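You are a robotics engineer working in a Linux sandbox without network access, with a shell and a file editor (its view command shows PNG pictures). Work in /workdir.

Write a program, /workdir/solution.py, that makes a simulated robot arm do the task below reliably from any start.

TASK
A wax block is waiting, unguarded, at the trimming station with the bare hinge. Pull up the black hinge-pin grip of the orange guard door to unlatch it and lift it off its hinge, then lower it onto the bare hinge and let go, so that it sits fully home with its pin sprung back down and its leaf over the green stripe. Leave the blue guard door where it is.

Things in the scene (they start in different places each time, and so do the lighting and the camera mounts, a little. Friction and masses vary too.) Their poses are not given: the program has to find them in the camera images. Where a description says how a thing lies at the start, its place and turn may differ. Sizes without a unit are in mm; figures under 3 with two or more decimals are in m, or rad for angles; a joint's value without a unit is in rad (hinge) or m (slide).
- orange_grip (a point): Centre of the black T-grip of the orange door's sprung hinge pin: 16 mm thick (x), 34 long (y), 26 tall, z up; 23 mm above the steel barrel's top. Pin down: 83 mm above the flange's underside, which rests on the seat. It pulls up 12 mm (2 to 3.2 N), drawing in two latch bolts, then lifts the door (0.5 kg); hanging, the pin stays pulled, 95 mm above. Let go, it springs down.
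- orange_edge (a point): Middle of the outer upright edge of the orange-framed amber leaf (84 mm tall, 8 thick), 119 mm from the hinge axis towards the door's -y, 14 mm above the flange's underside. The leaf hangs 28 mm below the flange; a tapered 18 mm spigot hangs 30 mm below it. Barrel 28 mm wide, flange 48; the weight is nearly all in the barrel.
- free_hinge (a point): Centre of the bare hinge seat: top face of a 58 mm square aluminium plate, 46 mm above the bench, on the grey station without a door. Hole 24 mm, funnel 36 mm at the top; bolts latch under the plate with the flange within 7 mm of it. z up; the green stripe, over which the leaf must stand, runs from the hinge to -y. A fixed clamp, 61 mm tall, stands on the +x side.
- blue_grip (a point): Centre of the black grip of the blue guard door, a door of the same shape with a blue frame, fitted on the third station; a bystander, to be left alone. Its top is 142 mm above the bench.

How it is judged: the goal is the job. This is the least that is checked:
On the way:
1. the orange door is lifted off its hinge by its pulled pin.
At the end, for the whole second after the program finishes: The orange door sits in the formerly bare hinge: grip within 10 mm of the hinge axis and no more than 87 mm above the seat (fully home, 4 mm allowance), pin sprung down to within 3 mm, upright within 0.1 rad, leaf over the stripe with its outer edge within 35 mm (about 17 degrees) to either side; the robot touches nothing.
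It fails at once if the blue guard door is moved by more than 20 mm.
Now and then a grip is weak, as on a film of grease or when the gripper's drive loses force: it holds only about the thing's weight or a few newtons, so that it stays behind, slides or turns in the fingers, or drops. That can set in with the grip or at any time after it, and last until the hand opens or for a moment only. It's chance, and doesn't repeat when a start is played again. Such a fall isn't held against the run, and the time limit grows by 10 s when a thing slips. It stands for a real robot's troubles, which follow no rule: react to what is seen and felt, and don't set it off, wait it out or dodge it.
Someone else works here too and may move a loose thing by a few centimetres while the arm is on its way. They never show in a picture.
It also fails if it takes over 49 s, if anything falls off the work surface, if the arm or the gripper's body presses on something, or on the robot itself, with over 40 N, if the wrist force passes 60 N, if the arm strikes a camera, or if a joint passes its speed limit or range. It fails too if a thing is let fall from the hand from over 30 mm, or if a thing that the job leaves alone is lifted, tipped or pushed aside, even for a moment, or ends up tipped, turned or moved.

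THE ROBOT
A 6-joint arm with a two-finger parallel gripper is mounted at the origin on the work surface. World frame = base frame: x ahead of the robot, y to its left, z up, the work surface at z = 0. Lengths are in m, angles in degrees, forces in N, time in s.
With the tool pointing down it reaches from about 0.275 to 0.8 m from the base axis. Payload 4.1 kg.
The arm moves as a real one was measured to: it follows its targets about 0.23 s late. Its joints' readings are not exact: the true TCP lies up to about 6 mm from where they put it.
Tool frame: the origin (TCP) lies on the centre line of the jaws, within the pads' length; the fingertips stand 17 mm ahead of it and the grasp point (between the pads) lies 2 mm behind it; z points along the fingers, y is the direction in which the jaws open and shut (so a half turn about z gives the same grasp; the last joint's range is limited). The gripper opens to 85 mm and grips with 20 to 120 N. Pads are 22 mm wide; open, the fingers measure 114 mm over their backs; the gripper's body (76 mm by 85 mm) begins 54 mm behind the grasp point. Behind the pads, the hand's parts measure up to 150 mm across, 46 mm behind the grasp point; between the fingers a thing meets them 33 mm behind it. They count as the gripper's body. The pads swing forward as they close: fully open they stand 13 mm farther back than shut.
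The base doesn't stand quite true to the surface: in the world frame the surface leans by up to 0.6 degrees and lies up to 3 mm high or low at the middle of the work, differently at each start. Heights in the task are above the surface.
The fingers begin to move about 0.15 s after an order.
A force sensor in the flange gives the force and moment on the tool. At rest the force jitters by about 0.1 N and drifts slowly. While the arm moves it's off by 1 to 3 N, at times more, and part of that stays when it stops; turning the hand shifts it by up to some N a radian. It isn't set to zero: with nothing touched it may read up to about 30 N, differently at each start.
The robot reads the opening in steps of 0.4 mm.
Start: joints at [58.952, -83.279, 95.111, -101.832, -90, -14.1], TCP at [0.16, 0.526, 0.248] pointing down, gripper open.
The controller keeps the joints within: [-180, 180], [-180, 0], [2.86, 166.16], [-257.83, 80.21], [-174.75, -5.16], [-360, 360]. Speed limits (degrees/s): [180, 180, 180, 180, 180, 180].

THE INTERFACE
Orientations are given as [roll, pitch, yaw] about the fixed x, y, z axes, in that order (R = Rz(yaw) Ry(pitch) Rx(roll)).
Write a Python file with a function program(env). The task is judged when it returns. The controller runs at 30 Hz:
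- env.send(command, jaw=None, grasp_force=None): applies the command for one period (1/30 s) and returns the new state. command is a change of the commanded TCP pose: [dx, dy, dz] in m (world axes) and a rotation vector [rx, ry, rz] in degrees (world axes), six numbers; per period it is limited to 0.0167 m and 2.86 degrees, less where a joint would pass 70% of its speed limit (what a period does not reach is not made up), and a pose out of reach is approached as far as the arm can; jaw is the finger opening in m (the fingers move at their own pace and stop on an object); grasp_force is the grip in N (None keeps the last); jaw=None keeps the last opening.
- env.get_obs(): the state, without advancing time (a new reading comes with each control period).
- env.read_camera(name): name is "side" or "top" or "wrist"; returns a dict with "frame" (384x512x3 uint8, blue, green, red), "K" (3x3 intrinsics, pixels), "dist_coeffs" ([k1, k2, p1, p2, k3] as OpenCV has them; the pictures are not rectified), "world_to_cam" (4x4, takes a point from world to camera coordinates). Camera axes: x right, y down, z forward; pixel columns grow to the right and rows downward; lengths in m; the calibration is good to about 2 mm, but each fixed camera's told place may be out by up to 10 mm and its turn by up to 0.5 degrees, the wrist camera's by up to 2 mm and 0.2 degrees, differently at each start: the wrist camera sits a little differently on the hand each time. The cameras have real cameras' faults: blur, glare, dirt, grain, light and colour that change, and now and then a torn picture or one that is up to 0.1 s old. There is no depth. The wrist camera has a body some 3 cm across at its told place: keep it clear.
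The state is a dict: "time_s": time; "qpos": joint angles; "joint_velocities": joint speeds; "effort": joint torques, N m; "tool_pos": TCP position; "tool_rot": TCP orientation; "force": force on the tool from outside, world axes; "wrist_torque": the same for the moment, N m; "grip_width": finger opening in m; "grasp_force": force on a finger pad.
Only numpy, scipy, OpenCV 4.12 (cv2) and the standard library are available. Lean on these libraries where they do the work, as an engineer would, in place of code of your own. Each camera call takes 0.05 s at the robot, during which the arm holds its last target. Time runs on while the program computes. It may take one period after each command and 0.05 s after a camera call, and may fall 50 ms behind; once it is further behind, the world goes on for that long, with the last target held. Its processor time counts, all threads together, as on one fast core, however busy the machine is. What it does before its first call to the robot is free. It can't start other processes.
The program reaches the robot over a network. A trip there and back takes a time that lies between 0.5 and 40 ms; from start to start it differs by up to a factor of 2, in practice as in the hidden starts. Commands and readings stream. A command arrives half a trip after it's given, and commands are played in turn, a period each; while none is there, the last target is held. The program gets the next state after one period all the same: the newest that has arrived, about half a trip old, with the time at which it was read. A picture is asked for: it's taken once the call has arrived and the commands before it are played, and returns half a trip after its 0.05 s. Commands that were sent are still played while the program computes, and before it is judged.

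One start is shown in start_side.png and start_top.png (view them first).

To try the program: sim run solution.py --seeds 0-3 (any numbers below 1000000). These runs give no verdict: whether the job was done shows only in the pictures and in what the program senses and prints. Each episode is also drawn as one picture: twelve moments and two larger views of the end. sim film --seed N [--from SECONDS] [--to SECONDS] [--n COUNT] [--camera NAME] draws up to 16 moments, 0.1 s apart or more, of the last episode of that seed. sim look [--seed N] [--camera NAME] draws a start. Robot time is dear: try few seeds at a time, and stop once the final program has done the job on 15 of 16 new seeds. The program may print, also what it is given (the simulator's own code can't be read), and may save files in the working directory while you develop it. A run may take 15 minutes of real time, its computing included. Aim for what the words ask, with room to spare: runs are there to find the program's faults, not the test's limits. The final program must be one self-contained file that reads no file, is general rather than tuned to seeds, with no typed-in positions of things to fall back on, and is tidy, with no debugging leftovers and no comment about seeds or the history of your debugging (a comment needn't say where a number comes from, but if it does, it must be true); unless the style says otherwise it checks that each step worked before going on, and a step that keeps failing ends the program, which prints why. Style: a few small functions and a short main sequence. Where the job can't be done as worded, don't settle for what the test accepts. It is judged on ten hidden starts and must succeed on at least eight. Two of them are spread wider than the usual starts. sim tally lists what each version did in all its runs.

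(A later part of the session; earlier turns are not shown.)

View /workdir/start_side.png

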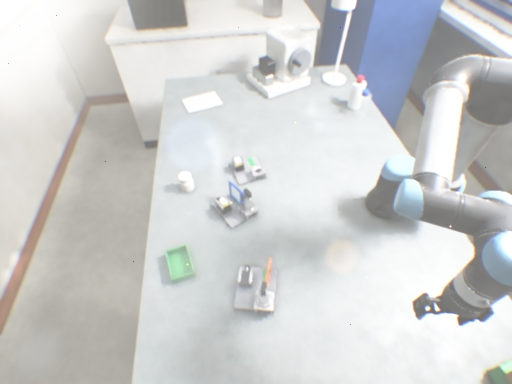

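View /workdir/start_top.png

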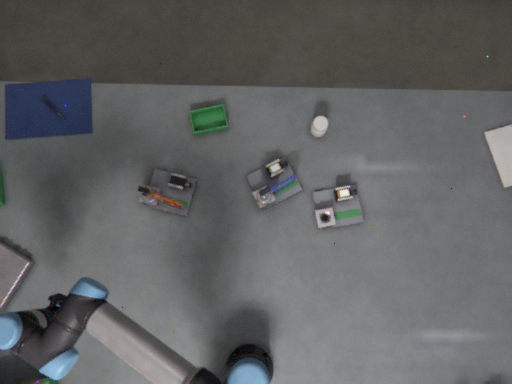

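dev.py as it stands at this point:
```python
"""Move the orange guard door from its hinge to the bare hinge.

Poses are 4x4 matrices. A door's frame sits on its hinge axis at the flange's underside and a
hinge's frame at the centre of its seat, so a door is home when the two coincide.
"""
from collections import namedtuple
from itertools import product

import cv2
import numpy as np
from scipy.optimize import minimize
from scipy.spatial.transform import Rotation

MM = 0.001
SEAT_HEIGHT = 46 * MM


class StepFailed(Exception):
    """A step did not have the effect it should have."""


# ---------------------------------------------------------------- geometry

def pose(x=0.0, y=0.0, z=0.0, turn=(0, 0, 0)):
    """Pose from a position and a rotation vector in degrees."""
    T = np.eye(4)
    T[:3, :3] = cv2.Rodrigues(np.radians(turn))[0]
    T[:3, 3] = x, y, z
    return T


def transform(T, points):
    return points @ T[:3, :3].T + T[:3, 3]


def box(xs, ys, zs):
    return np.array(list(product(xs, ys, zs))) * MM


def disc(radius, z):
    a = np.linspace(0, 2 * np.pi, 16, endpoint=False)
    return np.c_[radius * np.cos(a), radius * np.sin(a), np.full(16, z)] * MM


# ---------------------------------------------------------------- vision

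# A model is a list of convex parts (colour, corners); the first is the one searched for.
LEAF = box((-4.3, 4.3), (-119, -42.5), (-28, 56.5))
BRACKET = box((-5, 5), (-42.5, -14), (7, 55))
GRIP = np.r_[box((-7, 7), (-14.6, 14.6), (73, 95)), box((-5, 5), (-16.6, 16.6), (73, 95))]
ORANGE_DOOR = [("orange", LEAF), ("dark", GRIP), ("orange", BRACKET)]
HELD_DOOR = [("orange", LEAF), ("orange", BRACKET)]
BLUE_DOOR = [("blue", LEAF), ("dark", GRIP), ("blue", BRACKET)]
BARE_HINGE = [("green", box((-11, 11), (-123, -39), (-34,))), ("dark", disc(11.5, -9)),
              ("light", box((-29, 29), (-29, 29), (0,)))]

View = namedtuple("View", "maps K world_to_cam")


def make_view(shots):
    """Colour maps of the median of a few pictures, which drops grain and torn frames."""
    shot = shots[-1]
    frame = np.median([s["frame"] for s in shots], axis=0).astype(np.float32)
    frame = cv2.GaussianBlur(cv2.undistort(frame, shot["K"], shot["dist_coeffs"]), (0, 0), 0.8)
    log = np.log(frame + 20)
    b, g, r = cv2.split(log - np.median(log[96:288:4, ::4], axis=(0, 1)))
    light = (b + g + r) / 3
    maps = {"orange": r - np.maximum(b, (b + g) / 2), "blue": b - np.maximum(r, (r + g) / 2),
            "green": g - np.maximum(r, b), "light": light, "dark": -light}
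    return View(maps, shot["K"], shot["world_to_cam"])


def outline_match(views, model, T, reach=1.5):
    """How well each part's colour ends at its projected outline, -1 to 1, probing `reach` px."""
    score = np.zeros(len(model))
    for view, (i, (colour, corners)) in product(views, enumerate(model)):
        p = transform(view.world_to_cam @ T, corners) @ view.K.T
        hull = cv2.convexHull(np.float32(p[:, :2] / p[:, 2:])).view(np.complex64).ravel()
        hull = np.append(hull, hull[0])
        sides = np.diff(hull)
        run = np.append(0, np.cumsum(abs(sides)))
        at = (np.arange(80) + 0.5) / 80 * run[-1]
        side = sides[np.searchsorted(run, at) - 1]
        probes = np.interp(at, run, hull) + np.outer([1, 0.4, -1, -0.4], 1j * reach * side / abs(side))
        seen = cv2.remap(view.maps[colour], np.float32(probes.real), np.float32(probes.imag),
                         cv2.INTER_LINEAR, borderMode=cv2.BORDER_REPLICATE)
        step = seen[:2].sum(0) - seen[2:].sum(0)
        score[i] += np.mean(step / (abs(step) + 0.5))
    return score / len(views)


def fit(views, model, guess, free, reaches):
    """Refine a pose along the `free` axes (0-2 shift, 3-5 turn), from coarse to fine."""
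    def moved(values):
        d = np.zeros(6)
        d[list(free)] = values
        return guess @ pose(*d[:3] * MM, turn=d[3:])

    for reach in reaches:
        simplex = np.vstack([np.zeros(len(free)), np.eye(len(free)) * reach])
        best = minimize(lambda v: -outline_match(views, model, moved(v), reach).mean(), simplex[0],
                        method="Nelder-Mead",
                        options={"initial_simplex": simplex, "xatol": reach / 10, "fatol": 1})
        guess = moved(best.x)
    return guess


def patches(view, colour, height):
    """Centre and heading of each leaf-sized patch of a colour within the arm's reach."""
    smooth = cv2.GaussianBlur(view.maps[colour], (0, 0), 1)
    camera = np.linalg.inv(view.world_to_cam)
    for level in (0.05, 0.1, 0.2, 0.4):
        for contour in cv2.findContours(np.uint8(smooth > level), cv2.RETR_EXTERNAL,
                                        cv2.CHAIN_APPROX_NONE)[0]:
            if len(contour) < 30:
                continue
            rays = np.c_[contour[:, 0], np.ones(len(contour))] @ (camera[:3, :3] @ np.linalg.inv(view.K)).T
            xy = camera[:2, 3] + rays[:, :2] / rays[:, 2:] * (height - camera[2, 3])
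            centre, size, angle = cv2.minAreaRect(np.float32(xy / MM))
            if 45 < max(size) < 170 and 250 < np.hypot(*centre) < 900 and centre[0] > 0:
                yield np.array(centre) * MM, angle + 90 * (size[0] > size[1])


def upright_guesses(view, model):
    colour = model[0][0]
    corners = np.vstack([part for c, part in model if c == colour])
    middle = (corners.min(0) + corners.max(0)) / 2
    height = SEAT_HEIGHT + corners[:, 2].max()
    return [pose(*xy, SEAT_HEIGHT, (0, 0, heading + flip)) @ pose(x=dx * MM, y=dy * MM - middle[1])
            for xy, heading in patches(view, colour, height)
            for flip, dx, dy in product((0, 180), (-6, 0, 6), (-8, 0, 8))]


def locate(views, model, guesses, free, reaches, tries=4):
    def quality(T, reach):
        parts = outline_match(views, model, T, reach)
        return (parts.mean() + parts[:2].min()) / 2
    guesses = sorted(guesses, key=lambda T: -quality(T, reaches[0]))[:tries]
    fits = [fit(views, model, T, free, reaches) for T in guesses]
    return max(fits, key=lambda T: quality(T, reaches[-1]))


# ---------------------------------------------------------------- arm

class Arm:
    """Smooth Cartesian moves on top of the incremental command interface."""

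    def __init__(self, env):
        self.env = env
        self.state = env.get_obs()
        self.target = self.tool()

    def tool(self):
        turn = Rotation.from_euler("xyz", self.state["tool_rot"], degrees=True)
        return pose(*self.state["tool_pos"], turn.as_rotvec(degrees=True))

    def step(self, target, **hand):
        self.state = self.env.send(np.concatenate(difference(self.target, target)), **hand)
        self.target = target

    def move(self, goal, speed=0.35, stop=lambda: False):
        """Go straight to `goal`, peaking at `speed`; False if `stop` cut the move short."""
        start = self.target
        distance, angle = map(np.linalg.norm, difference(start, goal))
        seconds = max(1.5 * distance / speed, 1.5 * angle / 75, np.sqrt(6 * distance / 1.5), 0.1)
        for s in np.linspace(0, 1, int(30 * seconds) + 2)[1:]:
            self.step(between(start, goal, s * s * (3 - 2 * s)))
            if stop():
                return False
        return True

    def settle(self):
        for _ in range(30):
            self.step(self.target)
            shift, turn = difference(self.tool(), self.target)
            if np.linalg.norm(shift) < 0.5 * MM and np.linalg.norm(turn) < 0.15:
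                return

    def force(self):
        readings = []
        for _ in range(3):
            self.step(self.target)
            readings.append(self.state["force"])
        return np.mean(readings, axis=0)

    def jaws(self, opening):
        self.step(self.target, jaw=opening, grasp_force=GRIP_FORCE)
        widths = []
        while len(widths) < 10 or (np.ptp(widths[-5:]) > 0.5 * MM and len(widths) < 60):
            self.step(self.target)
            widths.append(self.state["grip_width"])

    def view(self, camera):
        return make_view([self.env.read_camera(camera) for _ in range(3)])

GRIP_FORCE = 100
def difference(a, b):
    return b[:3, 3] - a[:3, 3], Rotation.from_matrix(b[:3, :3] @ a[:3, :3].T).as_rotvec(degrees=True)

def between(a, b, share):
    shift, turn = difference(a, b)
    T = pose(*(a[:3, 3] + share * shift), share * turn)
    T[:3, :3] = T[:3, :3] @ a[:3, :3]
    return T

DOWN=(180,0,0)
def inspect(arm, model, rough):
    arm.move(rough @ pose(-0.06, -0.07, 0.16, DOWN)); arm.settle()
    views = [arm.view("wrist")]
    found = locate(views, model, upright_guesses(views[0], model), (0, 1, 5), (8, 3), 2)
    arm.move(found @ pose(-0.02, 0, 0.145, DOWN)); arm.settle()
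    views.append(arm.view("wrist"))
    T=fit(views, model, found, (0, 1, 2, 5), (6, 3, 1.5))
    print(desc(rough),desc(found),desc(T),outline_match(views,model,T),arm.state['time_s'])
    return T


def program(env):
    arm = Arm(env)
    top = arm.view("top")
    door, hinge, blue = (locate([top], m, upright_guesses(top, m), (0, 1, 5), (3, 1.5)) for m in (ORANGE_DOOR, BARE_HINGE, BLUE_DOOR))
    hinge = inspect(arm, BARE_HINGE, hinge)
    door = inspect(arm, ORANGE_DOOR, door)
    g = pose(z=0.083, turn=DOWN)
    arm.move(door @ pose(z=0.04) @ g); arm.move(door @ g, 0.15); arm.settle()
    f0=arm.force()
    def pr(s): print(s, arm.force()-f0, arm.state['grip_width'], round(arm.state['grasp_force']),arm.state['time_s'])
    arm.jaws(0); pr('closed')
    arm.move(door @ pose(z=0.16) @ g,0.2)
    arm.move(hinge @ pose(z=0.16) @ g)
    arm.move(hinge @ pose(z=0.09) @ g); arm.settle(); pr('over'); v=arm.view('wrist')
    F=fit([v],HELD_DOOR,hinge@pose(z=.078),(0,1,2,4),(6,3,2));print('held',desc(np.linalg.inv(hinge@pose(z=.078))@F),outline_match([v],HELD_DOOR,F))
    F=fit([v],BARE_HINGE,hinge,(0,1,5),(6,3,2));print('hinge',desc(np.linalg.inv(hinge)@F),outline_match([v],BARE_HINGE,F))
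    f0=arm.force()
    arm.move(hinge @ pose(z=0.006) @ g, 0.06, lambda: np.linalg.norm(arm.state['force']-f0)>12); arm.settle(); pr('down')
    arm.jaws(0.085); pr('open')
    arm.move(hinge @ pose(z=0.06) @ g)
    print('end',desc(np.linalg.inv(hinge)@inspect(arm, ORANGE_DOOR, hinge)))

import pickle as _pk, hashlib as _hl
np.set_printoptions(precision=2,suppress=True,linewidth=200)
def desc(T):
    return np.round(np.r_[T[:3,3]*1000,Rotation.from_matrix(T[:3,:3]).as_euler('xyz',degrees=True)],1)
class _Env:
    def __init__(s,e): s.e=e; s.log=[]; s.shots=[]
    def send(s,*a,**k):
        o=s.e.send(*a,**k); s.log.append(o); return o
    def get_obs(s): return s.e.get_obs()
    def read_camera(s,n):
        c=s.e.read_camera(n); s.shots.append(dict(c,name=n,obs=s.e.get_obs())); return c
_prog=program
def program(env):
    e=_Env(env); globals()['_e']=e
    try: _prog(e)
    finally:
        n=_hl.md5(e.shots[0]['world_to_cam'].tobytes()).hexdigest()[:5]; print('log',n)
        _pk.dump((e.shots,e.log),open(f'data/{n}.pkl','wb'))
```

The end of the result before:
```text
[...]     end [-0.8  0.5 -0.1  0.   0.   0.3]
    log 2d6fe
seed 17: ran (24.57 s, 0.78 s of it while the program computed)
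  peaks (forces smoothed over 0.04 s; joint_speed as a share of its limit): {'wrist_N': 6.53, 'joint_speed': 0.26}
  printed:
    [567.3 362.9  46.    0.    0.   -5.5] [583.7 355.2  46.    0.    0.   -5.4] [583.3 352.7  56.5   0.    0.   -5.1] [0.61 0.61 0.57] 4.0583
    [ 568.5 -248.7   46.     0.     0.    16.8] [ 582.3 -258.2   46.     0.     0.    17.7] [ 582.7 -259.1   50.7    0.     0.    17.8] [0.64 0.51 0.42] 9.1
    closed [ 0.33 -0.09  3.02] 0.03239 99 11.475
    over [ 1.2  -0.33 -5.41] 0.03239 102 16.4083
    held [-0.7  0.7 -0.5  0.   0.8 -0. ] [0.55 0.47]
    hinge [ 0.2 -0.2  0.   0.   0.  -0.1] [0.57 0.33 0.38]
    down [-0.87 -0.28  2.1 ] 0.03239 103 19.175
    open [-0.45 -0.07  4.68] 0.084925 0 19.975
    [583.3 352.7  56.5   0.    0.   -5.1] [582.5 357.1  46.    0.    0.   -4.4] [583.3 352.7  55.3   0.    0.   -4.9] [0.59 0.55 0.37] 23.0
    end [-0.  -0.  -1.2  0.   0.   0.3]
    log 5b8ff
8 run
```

```bash
cd /workdir; cat > solution.py <<'E'
"""Move the orange guard door from its hinge to the bare hinge.

The top camera finds the stations roughly; the wrist camera measures them by fitting the outlines
of simple models. Poses are 4x4 matrices. A door's frame is on its axis at the flange's underside
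and a hinge's frame at the centre of its seat, so a door is home when the two coincide.
"""
from collections import namedtuple
from itertools import product

import cv2
import numpy as np
from numpy.linalg import inv, norm
from scipy.optimize import minimize
from scipy.spatial.distance import cdist
from scipy.spatial.transform import Rotation

MM = 0.001
SEAT_HEIGHT = 46 * MM     # above the bench
GRIP_HEIGHT = 83 * MM     # above the flange, pin down
PIN_TRAVEL = 12 * MM
CARRY_LIFT = 80 * MM      # flange above the seat: the spigot clears the clamps
GRIP_FORCE = 110          # N
CONTACT_FORCE = 12        # N; well above the door's weight
MAX_HAND_TILT = 40        # degrees; keeps the hand off the bench when picking up a fallen door
MIN_MATCH = 0.15          # weakest outline match that is believed
DOWN = (180, 0, 0)        # turn that points the tool down, jaws along y, camera on the +x side


class Setback(Exception):
    """A step failed with the hand empty, so the job can be taken up again."""


class Slipped(Setback):
    """The door has left the fingers."""


class GiveUp(Exception):
    """The job cannot be continued."""


# ---------------------------------------------------------------- geometry

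def pose(x=0.0, y=0.0, z=0.0, turn=(0, 0, 0)):
    """Pose from a position and roll, pitch, yaw in degrees."""
    T = np.eye(4)
    T[:3, :3] = Rotation.from_euler("xyz", turn, degrees=True).as_matrix()
    T[:3, 3] = x, y, z
    return T


def coordinates(T):
    return np.r_[T[:3, 3], Rotation.from_matrix(T[:3, :3]).as_euler("xyz", degrees=True)]


def transform(T, points):
    return points @ T[:3, :3].T + T[:3, 3]


def difference(a, b):
    """Shift and rotation vector (degrees) from pose a to pose b."""
    turn = Rotation.from_matrix(b[:3, :3] @ a[:3, :3].T)
    return b[:3, 3] - a[:3, 3], turn.as_rotvec(degrees=True)


def near(a, b, distance, angle):
    shift, turn = difference(a, b)
    return norm(shift) < distance and norm(turn) < angle


def tilt(T):
    return np.degrees(np.arccos(np.clip(T[2, 2], -1, 1)))


def levelled(T):
    return pose(*T[:3, 3], (0, 0, coordinates(T)[5]))


def tool_path(start, goal, shares, bow=0.0):
    """Tool poses along a line bowed towards the robot. The yaw never wraps, to spare joint 6."""
    a, b = (coordinates(T @ pose(turn=DOWN)) for T in (start, goal))
    for s in shares:
        x, y, z, *turn = a + s * (b - a)
        yield pose(x - bow * np.sin(np.pi * s), y, z, np.add(turn, DOWN))


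def box(xs, ys, zs):
    return np.array(list(product(xs, ys, zs))) * MM


def disc(radius, z):
    a = np.linspace(0, 2 * np.pi, 16, endpoint=False)
    return np.c_[radius * np.cos(a), radius * np.sin(a), np.full(16, z)] * MM


# ---------------------------------------------------------------- vision

# A model is a list of convex parts (colour, corners), sized as they appear in the pictures.
LEAF = box((-4.3, 4.3), (-119, -42.5), (-28, 57))
BRACKET = box((-5, 5), (-42.5, -14), (7, 55))
GRIP = np.r_[box((-7, 7), (-14.6, 14.6), (73, 95)), box((-5, 5), (-16.6, 16.6), (73, 95))]
ORANGE_DOOR = [("orange", LEAF), ("dark", GRIP), ("orange", BRACKET)]
HELD_DOOR = [("orange", LEAF), ("orange", BRACKET)]
BLUE_DOOR = [("blue", LEAF), ("dark", GRIP), ("blue", BRACKET)]
BARE_HINGE = [("green", box((-11, 11), (-123, -39), (-34,))), ("dark", disc(11.5, -9)),
              ("light", box((-29, 29), (-29, 29), (0,)))]

# Axes along which a fit may move a model: 0-2 shift it, 3-5 turn it.
PLANAR, UPRIGHT, IN_JAWS, FREE = [0, 1, 5], [0, 1, 2, 5], [0, 1, 2, 4], [0, 1, 2, 3, 4, 5]

View = namedtuple("View", "maps K world_to_cam")


def make_view(shots):
    """Colour maps of the median of a few pictures, which drops grain and torn frames."""
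    shot = shots[-1]
    frame = np.median([s["frame"] for s in shots], axis=0).astype(np.float32)
    frame = cv2.GaussianBlur(cv2.undistort(frame, shot["K"], shot["dist_coeffs"]), (0, 0), 0.8)
    log = np.log(frame + 20)
    b, g, r = cv2.split(log - np.median(log[96:288:4, ::4], axis=(0, 1)))
    light = (b + g + r) / 3
    maps = {"orange": r - np.maximum(b, (b + g) / 2), "blue": b - np.maximum(r, (r + g) / 2),
            "green": g - np.maximum(r, b), "light": light, "dark": -light}
    return View(maps, shot["K"], shot["world_to_cam"])


def outline_contrast(view, part, T, reach):
    """How sharply a part's colour ends within `reach` pixels of its outline, from -1 to 1."""
    colour, corners = part
    p = transform(view.world_to_cam @ T, corners) @ view.K.T
    hull = cv2.convexHull(np.float32(p[:, :2] / p[:, 2:])).view(np.complex64).ravel()
    hull = np.append(hull, hull[0])
    sides = np.diff(hull)
    run = np.append(0, np.cumsum(abs(sides)))
    along = (np.arange(80) + 0.5) / 80 * run[-1]
    side = sides[np.searchsorted(run, along) - 1]
    inward = 1j * reach * side / abs(side)
    probes = np.interp(along, run, hull) + np.outer([1, 0.4, -1, -0.4], inward)
    seen = cv2.remap(view.maps[colour], np.float32(probes.real), np.float32(probes.imag),
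                     cv2.INTER_LINEAR, borderValue=np.nan)
    step = seen[:2].sum(0) - seen[2:].sum(0)
    return np.nansum(step / (abs(step) + 0.5)) / len(step)


def match(views, model, T, reach=2):
    """Mean outline contrast of a model, marked down if either of its first two parts is faint."""
    parts = [sum(outline_contrast(v, part, T, reach) for v in views) / len(views) for part in model]
    return 0.7 * sum(parts) / len(parts) + 0.3 * min(parts[:2])


def fit(views, model, T, axes, reaches=(3, 2)):
    """Refine a pose along the given axes, from coarse to fine."""
    def moved(values):
        change = np.zeros(6)
        change[axes] = values
        return T @ pose(*change[:3] * MM, change[3:])

    for reach in reaches:
        simplex = np.vstack([np.zeros(len(axes)), reach * np.eye(len(axes))])
        T = moved(minimize(lambda v: -match(views, model, moved(v), reach), simplex[0],
                           method="Nelder-Mead",
                           options={"initial_simplex": simplex, "xatol": reach / 10, "fatol": 1,
                                    "maxfev": 250}).x)
    return T


def locate(views, model, guesses, axes, reaches=(10, 4, 2), tries=2):
    """The best pose fitted from the most promising guesses, or None if nothing matches."""
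    guesses = sorted(guesses, key=lambda T: -match(views, model, T, reaches[0]))
    fits = [fit(views, model, T, axes, reaches) for T in guesses[:tries]]
    fits = [T for T in fits if match(views, model, T) > MIN_MATCH]
    return max(fits, key=lambda T: match(views, model, T), default=None)


def patches(view, colour, height):
    """Centre and heading of each leaf-sized patch of a colour within the arm's reach."""
    smooth = cv2.GaussianBlur(view.maps[colour], (0, 0), 1)
    camera = inv(view.world_to_cam)
    for level in (0.05, 0.1, 0.2, 0.4):
        contours, _ = cv2.findContours(np.uint8(smooth > level), cv2.RETR_EXTERNAL,
                                       cv2.CHAIN_APPROX_NONE)
        for contour in (c[:, 0] for c in contours if len(c) >= 30):
            rays = np.c_[contour, np.ones(len(contour))] @ (camera[:3, :3] @ inv(view.K)).T
            xy = camera[:2, 3] + rays[:, :2] / rays[:, 2:] * (height - camera[2, 3])
            centre, size, angle = cv2.minAreaRect(np.float32(xy / MM))
            if 45 < max(size) < 170 and 250 < norm(centre) < 900 and centre[0] > 0:
                yield np.array(centre) * MM, angle + 90 * (size[0] > size[1])


def upright_guesses(view, model):
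    colour = model[0][0]
    corners = np.vstack([points for c, points in model if c == colour])
    middle = (corners[:, 1].min() + corners[:, 1].max()) / 2
    return [pose(*xy, SEAT_HEIGHT, (0, 0, heading + flip)) @ pose(dx * MM, dy * MM - middle)
            for xy, heading in patches(view, colour, SEAT_HEIGHT + corners[:, 2].max())
            for flip, dx, dy in product((0, 180), (-6, 0, 6), (-8, 0, 8))]


def fallen_guesses(view):
    return [pose(*xy, height, (0, lean, yaw)) @ pose(y=66 * MM, z=-14 * MM)
            for height in (15 * MM, 50 * MM) for xy, _ in patches(view, "orange", height)
            for lean, yaw in product((-100, -60, 60, 100), range(0, 360, 15))]


# ---------------------------------------------------------------- arm

class Arm:
    """Smooth Cartesian moves on top of the incremental command interface."""

    def __init__(self, env):
        self.env = env
        self.state = env.get_obs()
        self.target = self.tool()
        self.holding = False

    def tool(self):
        return pose(*self.state["tool_pos"], self.state["tool_rot"])

    def step(self, target, **hand):
        self.state = self.env.send(np.concatenate(difference(self.target, target)), **hand)
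        self.target = target
        if self.holding and self.state["grip_width"] < 12 * MM:
            self.holding = False
            raise Slipped("the door is not in the fingers")

    def move(self, goal, speed=0.42, bow=0.0, guarded=False):
        """Go to `goal`, peaking at `speed`. A guarded move stops on contact and returns False."""
        sketch = list(tool_path(self.target, goal, np.linspace(0, 1, 9), bow))
        length, angle = norm([difference(a, b) for a, b in zip(sketch, sketch[1:])], axis=2).sum(0)
        seconds = max(1.5 * length / speed, angle / 50, 2 * np.sqrt(length))
        s = np.linspace(0, 1, int(30 * seconds) + 2)[1:]
        resting = self.state["force"]
        for target in tool_path(self.target, goal, s * s * (3 - 2 * s), bow):
            self.step(target)
            if guarded and norm(self.state["force"] - resting) > CONTACT_FORCE:
                self.back_off()
                return False
        return True

    def back_off(self):
        """Take back the lead that the target has on the lagging arm."""
        for target in tool_path(self.target, self.tool(), (0.6, 1.2)):
            self.step(target)

    def settle(self):
        for _ in range(30):
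            self.step(self.target)
            if near(self.tool(), self.target, 0.6 * MM, 0.2):
                return
        if not near(self.tool(), self.target, 10 * MM, 3):
            raise GiveUp("the arm does not reach its target")

    def jaws(self, opening):
        """Open or close the fingers and wait until they have stopped."""
        widths = []
        while len(widths) < 10 or (np.ptp(widths[-4:]) > 0.5 * MM and len(widths) < 60):
            self.step(self.target, jaw=opening, grasp_force=GRIP_FORCE)
            widths.append(self.state["grip_width"])

    def view(self, camera="wrist"):
        self.settle()
        return make_view([self.env.read_camera(camera) for _ in range(3)])


# ---------------------------------------------------------------- looking

def survey(arm):
    """Rough poses of the orange door, the bare hinge and the blue door."""
    for camera in ("top", "top", "side"):
        view = arm.view(camera)
        found = [locate([view], model, upright_guesses(view, model), PLANAR, (3, 1.5), tries=5)
                 for model in (ORANGE_DOOR, BARE_HINGE, BLUE_DOOR)]
        if all(T is not None for T in found):
            return found
    raise GiveUp("the fixed cameras do not show all three stations")


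def inspect(arm, model, rough):
    """Exact pose of a roughly known thing, from two close views."""
    if tilt(rough) < 25:
        stand = pose(*rough[:2, 3], max(rough[2, 3], SEAT_HEIGHT), (0, 0, coordinates(rough)[5]))
    else:
        stand = pose(*transform(rough, BRACKET.mean(0))[:2] + (0.03, 0.04), SEAT_HEIGHT + 0.02)
    for extra_height in (0.0, 0.05):
        views = []
        for x, y, z in ((-0.045, -0.07, 0.165), (-0.015, 0.0, 0.15)):
            arm.move(stand @ pose(x, y, z + extra_height, DOWN))
            views.append(arm.view())
        guesses = [T for T in upright_guesses(views[0], model) if near(T, rough, 0.08, 30)]
        found = locate(views, model, guesses + [rough], FREE)
        if found is not None:
            return found if tilt(found) > 5 else fit(views, model, levelled(found), UPRIGHT)
    raise GiveUp(f"the wrist camera does not find the {model[0][0]} part it expects")


def find_lost_door(arm):
    """Rough pose of the door, standing or fallen, somewhere below the hand."""
    x, y = arm.tool()[:2, 3]
    for dx, dy in ((0, 0), (0, 0.15), (0, -0.15)):
        arm.move(pose(x + dx, y + dy, 0.33, DOWN))
        view = arm.view()
        guesses = upright_guesses(view, ORANGE_DOOR) + fallen_guesses(view)
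        found = locate([view], ORANGE_DOOR, guesses, FREE, (8, 4, 2), tries=6)
        if found is not None:
            return found
    raise GiveUp("the dropped door is nowhere to be seen")


def door_in_hand(arm, view, held):
    """The door's pose in the tool frame, which was `held` but may have slid or turned."""
    expected = arm.tool() @ held
    hang = GRIP_HEIGHT + PIN_TRAVEL
    guesses = [expected @ pose(z=hang, turn=(0, swing, 0)) @ pose(z=-hang - slide * MM)
               for swing, slide in product(range(-60, 61, 6), (-12, 0, 10, 20))]
    seen = locate([view], HELD_DOOR, guesses, IN_JAWS, (6, 3, 2))
    arm.step(arm.target)
    if seen is None:
        raise GiveUp("the door in the fingers cannot be made out")
    if near(seen, expected, 4 * MM, 3):
        seen = fit([view], HELD_DOOR, expected, [1])   # no slip: only the jaws have centred it
    return inv(arm.tool()) @ seen


def recheck_hinge(view, hinge):
    """The hinge's pose, replaced only if the view clearly shows it elsewhere."""
    guesses = [T for T in upright_guesses(view, BARE_HINGE) if near(T, hinge, 0.07, 30)]
    for T in guesses:
        T[2, 3] = hinge[2, 3]
    seen = locate([view], BARE_HINGE, guesses, PLANAR)
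    if seen is None or match([view], BARE_HINGE, seen) < match([view], BARE_HINGE, hinge) + 0.15:
        return hinge
    return seen


def is_home(door, hinge):
    x, y, z, _, _, yaw = coordinates(inv(hinge) @ door)
    return np.hypot(x, y) < 7 * MM and z < 3.5 * MM and abs(yaw) < 8 and tilt(door) < 5


# ---------------------------------------------------------------- planning

DOOR_POINTS = box((0,), range(-120, 1, 20), (-30, 30, 90))


def hand_fits(tool, blue):
    """Whether the wrist is within reach and the hand's axis well away from the blue door."""
    axis = transform(tool, box((0,), (0,), range(0, -241, -40)))
    clearance = cdist(axis, transform(blue, DOOR_POINTS)).min()
    return 0.26 < norm(axis[-1, :2]) < 0.84 and clearance > 0.06


def plan_grasp(door, blue):
    """Tool pose with the jaws on the grip's two ends; a fallen door is taken at a slant."""
    lean = np.degrees(np.arctan2(door[2, 0], door[2, 2]))
    if abs(door[2, 1]) > np.sin(np.radians(MAX_HAND_TILT)) or abs(lean) > 125:
        raise GiveUp("the door has fallen so that its grip cannot be taken")
    if abs(lean) < MAX_HAND_TILT:
        return door @ pose(z=GRIP_HEIGHT, turn=DOWN)
    side = np.sign(lean)
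    tool = (door @ pose(side * 14 * MM, 0, GRIP_HEIGHT + 3 * MM, (0, 0, 90 - 90 * side))
            @ pose(turn=(180, abs(lean) - MAX_HAND_TILT, 0)))
    if not hand_fits(tool, blue):
        raise GiveUp("the door has fallen out of reach or against the blue door")
    return tool


def plan_detour(start, goal, held, blue):
    """The least bow that takes the carried door round the blue one, or None if none does."""
    obstacle = transform(blue, DOOR_POINTS)[:, :2]
    for bow in np.arange(0, 0.3, 0.03):
        path = list(tool_path(start, goal, np.linspace(0, 1, 25), bow))
        gaps = [cdist(transform(T @ held, DOOR_POINTS)[:, :2], obstacle).min() for T in path]
        if min(gaps) >= min(0.1, gaps[0], gaps[-1]) and all(norm(T[:2, 3]) > 0.34 for T in path):
            return bow
    return None


def plan_seating(hinge, held, blue):
    """Where to seat the door: home, or swung open if a slanted hand needs the room."""
    if tilt(pose(turn=DOWN) @ held) < 15:
        return hinge
    for swing in (0, -25, -50, -75):
        seated = hinge @ pose(turn=(0, 0, swing))
        if hand_fits(seated @ inv(held), blue):
            return seated
    raise GiveUp("there is no room to seat the door as it is held")


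# ---------------------------------------------------------------- steps

def pick(arm, door, blue):
    """Take the grip, pull the pin and lift the door. Returns its pose in the tool frame."""
    grasp = plan_grasp(door, blue)
    lifted = grasp.copy()
    lifted[2, 3] = max(door[2, 3], SEAT_HEIGHT) + CARRY_LIFT + PIN_TRAVEL + GRIP_HEIGHT
    arm.step(arm.target, jaw=60 * MM)
    if tilt(door) > 5:
        arm.move(lifted)
    arm.move(pose(z=45 * MM) @ grasp)
    arm.settle()
    if not arm.move(grasp, speed=0.08, guarded=True):
        raise Setback("the hand met something on its way to the grip")
    arm.settle()
    arm.jaws(0.0)
    if not 26 * MM < arm.state["grip_width"] < 38 * MM:
        raise Setback("the fingers did not close on the grip")
    arm.holding = True
    if not arm.move(pose(z=30 * MM) @ grasp, speed=0.08, guarded=True):
        arm.move(grasp, speed=0.05)
        raise Setback("the door does not come free")
    arm.move(lifted)
    return inv(grasp) @ door @ pose(z=-PIN_TRAVEL)


def carry(arm, held, hinge, blue):
    """Bring the door over the hinge with the hand upright, round the blue door or above it."""
    start, goal = (levelled(T @ pose(turn=DOWN)) @ pose(turn=DOWN)
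                   for T in (arm.target, hinge @ pose(z=CARRY_LIFT) @ inv(held)))
    bow = plan_detour(start, goal, held, blue)
    if bow is None:
        arm.move(pose(z=0.08) @ start)
        arm.move(pose(z=0.08) @ goal)
        arm.move(goal)
    else:
        arm.move(start)
        arm.move(goal, bow=bow)


def seat(arm, held, hinge, blue):
    """Line the spigot up by sight and lower the door until the seat carries it."""
    for _ in range(5):
        view = arm.view()
        hinge = recheck_hinge(view, hinge)
        held = door_in_hand(arm, view, held)
        landing = plan_seating(hinge, held, blue) @ inv(held)
        if near(arm.target, landing, np.inf, 10):
            arm.move(pose(z=42 * MM) @ landing)
            arm.move(pose(z=-PIN_TRAVEL / 2) @ landing, speed=0.05, guarded=True)
            door = arm.tool() @ door_in_hand(arm, arm.view(), held)
            if door[2, 3] < hinge[2, 3] + 6 * MM:
                return hinge
        arm.move(pose(z=55 * MM) @ landing)
    raise GiveUp("the door does not go down into the hinge")


def let_go(arm):
    arm.holding = False
    arm.jaws(60 * MM)
    arm.move(arm.target @ pose(z=-45 * MM))
    if arm.target[2, 3] < 0.16:
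        arm.move(pose(z=0.2 - arm.target[2, 3]) @ arm.target)
    arm.step(arm.target, jaw=85 * MM)


def move_door(arm):
    door, hinge, blue = survey(arm)
    hinge = inspect(arm, BARE_HINGE, hinge)
    door = inspect(arm, ORANGE_DOOR, door)
    for _ in range(4):
        try:
            held = pick(arm, door, blue)
            carry(arm, held, hinge, blue)
            hinge = seat(arm, held, hinge, blue)
            door = hinge
            let_go(arm)
        except Setback as setback:
            print(f"Trying again: {setback}.")
            let_go(arm)
            door = find_lost_door(arm)
        door = inspect(arm, ORANGE_DOOR, door)
        if is_home(door, hinge):
            return
    raise GiveUp("the door is not home after four tries")


def program(env):
    try:
        move_door(Arm(env))
        print("The orange door is home on the bare hinge.")
    except GiveUp as reason:
        print(f"Stopped: {reason}.")
E
python3 - <<'E'
s=open('/workdir/solution.py').read()
s=s.replace('''class Slipped(Setback):
    """The door has left the fingers."""


''','').replace('raise Slipped','raise Setback')
s=s.replace('''            door = arm.tool() @ door_in_hand(arm, arm.view(), held)
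            if door[2, 3] < hinge[2, 3] + 6 * MM:
                return hinge
''','''            resting = door_in_hand(arm, arm.view(), held)
            door = arm.tool() @ resting
            if door[2, 3] < hinge[2, 3] + 6 * MM:
                return door, hinge
''').replace('''            hinge = seat(arm, held, hinge, blue)
            door = hinge
''','''            door, hinge = seat(arm, held, hinge, blue)
''').replace('''lower the door until the seat carries it."""''','''lower the door onto the seat. Returns both their poses."""''')
s=s.replace('''    for dx, dy in ((0, 0), (0, 0.15), (0, -0.15)):
        arm.move(pose(x + dx, y + dy''','''    for dy in (0, 0.15, -0.15):
        arm.move(pose(x, y + dy''')
open('/workdir/solution.py','w').write(s)
E
cat >> wrap.py <<'E'
def _trace(n):
    f=globals()[n]
    def g(*a,**k):
        r=f(*a,**k)
        x=r
        if n=='door_in_hand': x=pose(turn=DOWN)@r
        if n=='seat': x=inv(r[1])@r[0]
        if n=='is_home': x=inv(a[1])@a[0]
        print(f"{_e.get_obs()['time_s']:.1f}",n,desc(x) if isinstance(x,np.ndarray) and x.ndim==2 else x, 'm=%.2f'%_m[0] if n in('inspect','find_lost_door','door_in_hand') else '');return r
    globals()[n]=g
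for _n in ['inspect','find_lost_door','door_in_hand','plan_detour','seat','is_home']: _trace(_n)
_m=[0];_loc=locate
def locate(v,m,*a,**k):
    r=_loc(v,m,*a,**k); _m[0]=-1 if r is None else match(v,m,r); return r
E
cat > drop.py <<'E'
_send=_Env.send
def _s(s,c,jaw=None,grasp_force=None):
    o=s.e.get_obs()
    if not hasattr(s,'t0') and o['grasp_force']>50:
        s.t0=o['time_s']+np.random.default_rng().uniform(*DROP); s.ph=0
    if hasattr(s,'t0'):
        if s.ph==0 and o['time_s']>s.t0: jaw=0.038; s.ph=1; print('DROP at',o['time_s'],o['tool_pos'])
        elif s.ph==1 and o['time_s']>s.t0+0.4: jaw=0.0; s.ph=2
    return _send(s,c,jaw=jaw,grasp_force=grasp_force)
_Env.send=_s
E
(cat solution.py wrap.py drop.py; echo "DROP=(1.6,2.2)") > dev.py; sim run dev.py --seeds 18-21
```

```text
seed 18: ran (33.33 s, 2.33 s of it while the program computed)
  peaks (forces smoothed over 0.04 s; joint_speed as a share of its limit): {'wrist_N': 6.51, 'joint_speed': 0.36}
  printed:
    4.5 inspect [603.  233.4  55.8   0.    0.  -16.4] m=0.53
    8.9 inspect [ 460.9 -285.3   51.4    0.     0.    10.9] m=0.49
    Trying again: the door does not come free.
    DROP at 13.3167 [ 0.46 -0.29  0.17]
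    15.6 find_lost_door [ 461.5 -285.1   51.    -0.3   -1.    10.9] m=0.41
    18.5 inspect [ 460.7 -284.8   51.6    0.     0.    11. ] m=0.51
    18.5 is_home [   9.8 -537.3   -4.2    0.     0.    27.4] 
    22.1 plan_detour None 
    25.9 door_in_hand [ -0.    0.3 -94.1  -0.    0.   -0. ] m=0.52
    28.3 door_in_hand [  0.1   0.2 -88.2  -0.    0.5   0. ] m=0.47
    28.3 seat [-0.1 -0.1 -0.4 -0.   0.6 -0. ] 
    32.0 inspect [602.8 232.8  52.    0.    0.  -16.3] m=0.54
    32.0 is_home [-0.  -0.5 -3.8  0.   0.   0.1] 
    The orange door is home on the bare hinge.
    log b692d
seed 19: stopped at 28.16 s: the arm or the gripper's body pressed on something with over 40 N (gripper body on free_c21) (28.16 s, 2.79 s of it while the program computed)
  peaks (forces smoothed over 0.04 s; joint_speed as a share of its limit): {'wrist_N': 42.49, 'joint_speed': 0.47}
  printed:
    5.2 inspect [633.6  25.5  51.2   0.    0.  -17.5] m=0.65
    8.7 inspect [ 555.6 -238.1   48.1    0.     0.    18.3] m=0.59
    12.2 plan_detour 0.0 
    DROP at 12.7667 [ 0.57 -0.18  0.22]
    Trying again: the door is not in the fingers.
    17.7 find_lost_door [539.4 -69.5  35.8  47.6  77.9  74.8] m=0.46
    20.7 inspect [535.1 -71.7  21.4  21.2  79.9  49.1] m=0.38
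    20.7 is_home [ -64.8 -122.3  -29.8   21.2   79.9   66.6] 
    Trying again: the door does not come free.
    log f9c77
seed 20: ran (24.32 s, 2.3 s of it while the program computed)
  peaks (forces smoothed over 0.04 s; joint_speed as a share of its limit): {'wrist_N': 6.23, 'joint_speed': 0.41}
  printed:
    4.7 inspect [592.9 204.6  51.9   0.    0.    1.1] m=0.70
    8.7 inspect [ 564.4 -216.9   51.6    0.     0.    38.5] m=0.60
    12.3 plan_detour None 
    DROP at 13.025 [ 0.56 -0.22  0.3 ]
    Trying again: the door is not in the fingers.
    17.2 find_lost_door [ 401.3   13.2   50.9 -121.5  -58.4 -179.3] m=0.19
    Stopped: the wrist camera does not find the orange part it expects.
    log bd6c5
seed 21: ran (47.23 s, 2.77 s of it while the program computed)
  peaks (forces smoothed over 0.04 s; joint_speed as a share of its limit): {'wrist_N': 45.94, 'joint_speed': 0.51}
  printed:
    5.6 inspect [ 532.8 -190.    51.3   -0.9    9.8  -16.8] m=0.45
    9.3 inspect [618.7 270.8  50.2   0.    0.  -34.9] m=0.58
    12.9 plan_detour 0.15 
    DROP at 13.4667 [0.58 0.24 0.22]
    Trying again: the door is not in the fingers.
    17.9 find_lost_door [450.8 198.3  25.  168.5 -75.1 165.7] m=0.27
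    21.0 inspect [459.4 197.5  38.7 168.5 -73.  163.3] m=0.42
    21.0 is_home [-177.3  350.4  -37.9  166.5  -63.2 -178.1] 
    26.4 plan_detour None 
    30.3 door_in_hand [ 66.8  -1.1 -57.8   0.  -59.5  -0. ] m=0.36
    32.5 door_in_hand [ 74.2  -2.7 -68.6   0.  -53.6  -0. ] m=0.26
    35.0 door_in_hand [ 67.4  -1.4 -59.1   0.  -54.4  -0. ] m=0.29
    36.6 door_in_hand [ 79.8   0.8 -59.3   0.  -61.7  -0. ] m=0.29
    39.3 door_in_hand [ 67.2   2.  -43.1   0.  -63.1  -0. ] m=0.34
    41.0 door_in_hand [ 79.8   0.5 -59.3   0.  -61.7  -0. ] m=0.29
    43.6 door_in_hand [  25.1    2.2 -122.5    0.   -17.3   -0. ] m=0.30
    45.3 door_in_hand [  52.7    5.3 -115.7    0.   -29.9   -0. ] m=0.28
    Stopped: the door does not go down into the hinge.
    log 1a27c
seed 18 drawn, picture: /workdir/pics/film_17_18.png
seed 19 drawn, picture: /workdir/pics/film_17_19.png
seed 20 drawn, picture: /workdir/pics/film_17_20.png
seed 21 drawn, picture: /workdir/pics/film_17_21.png
4 run
```

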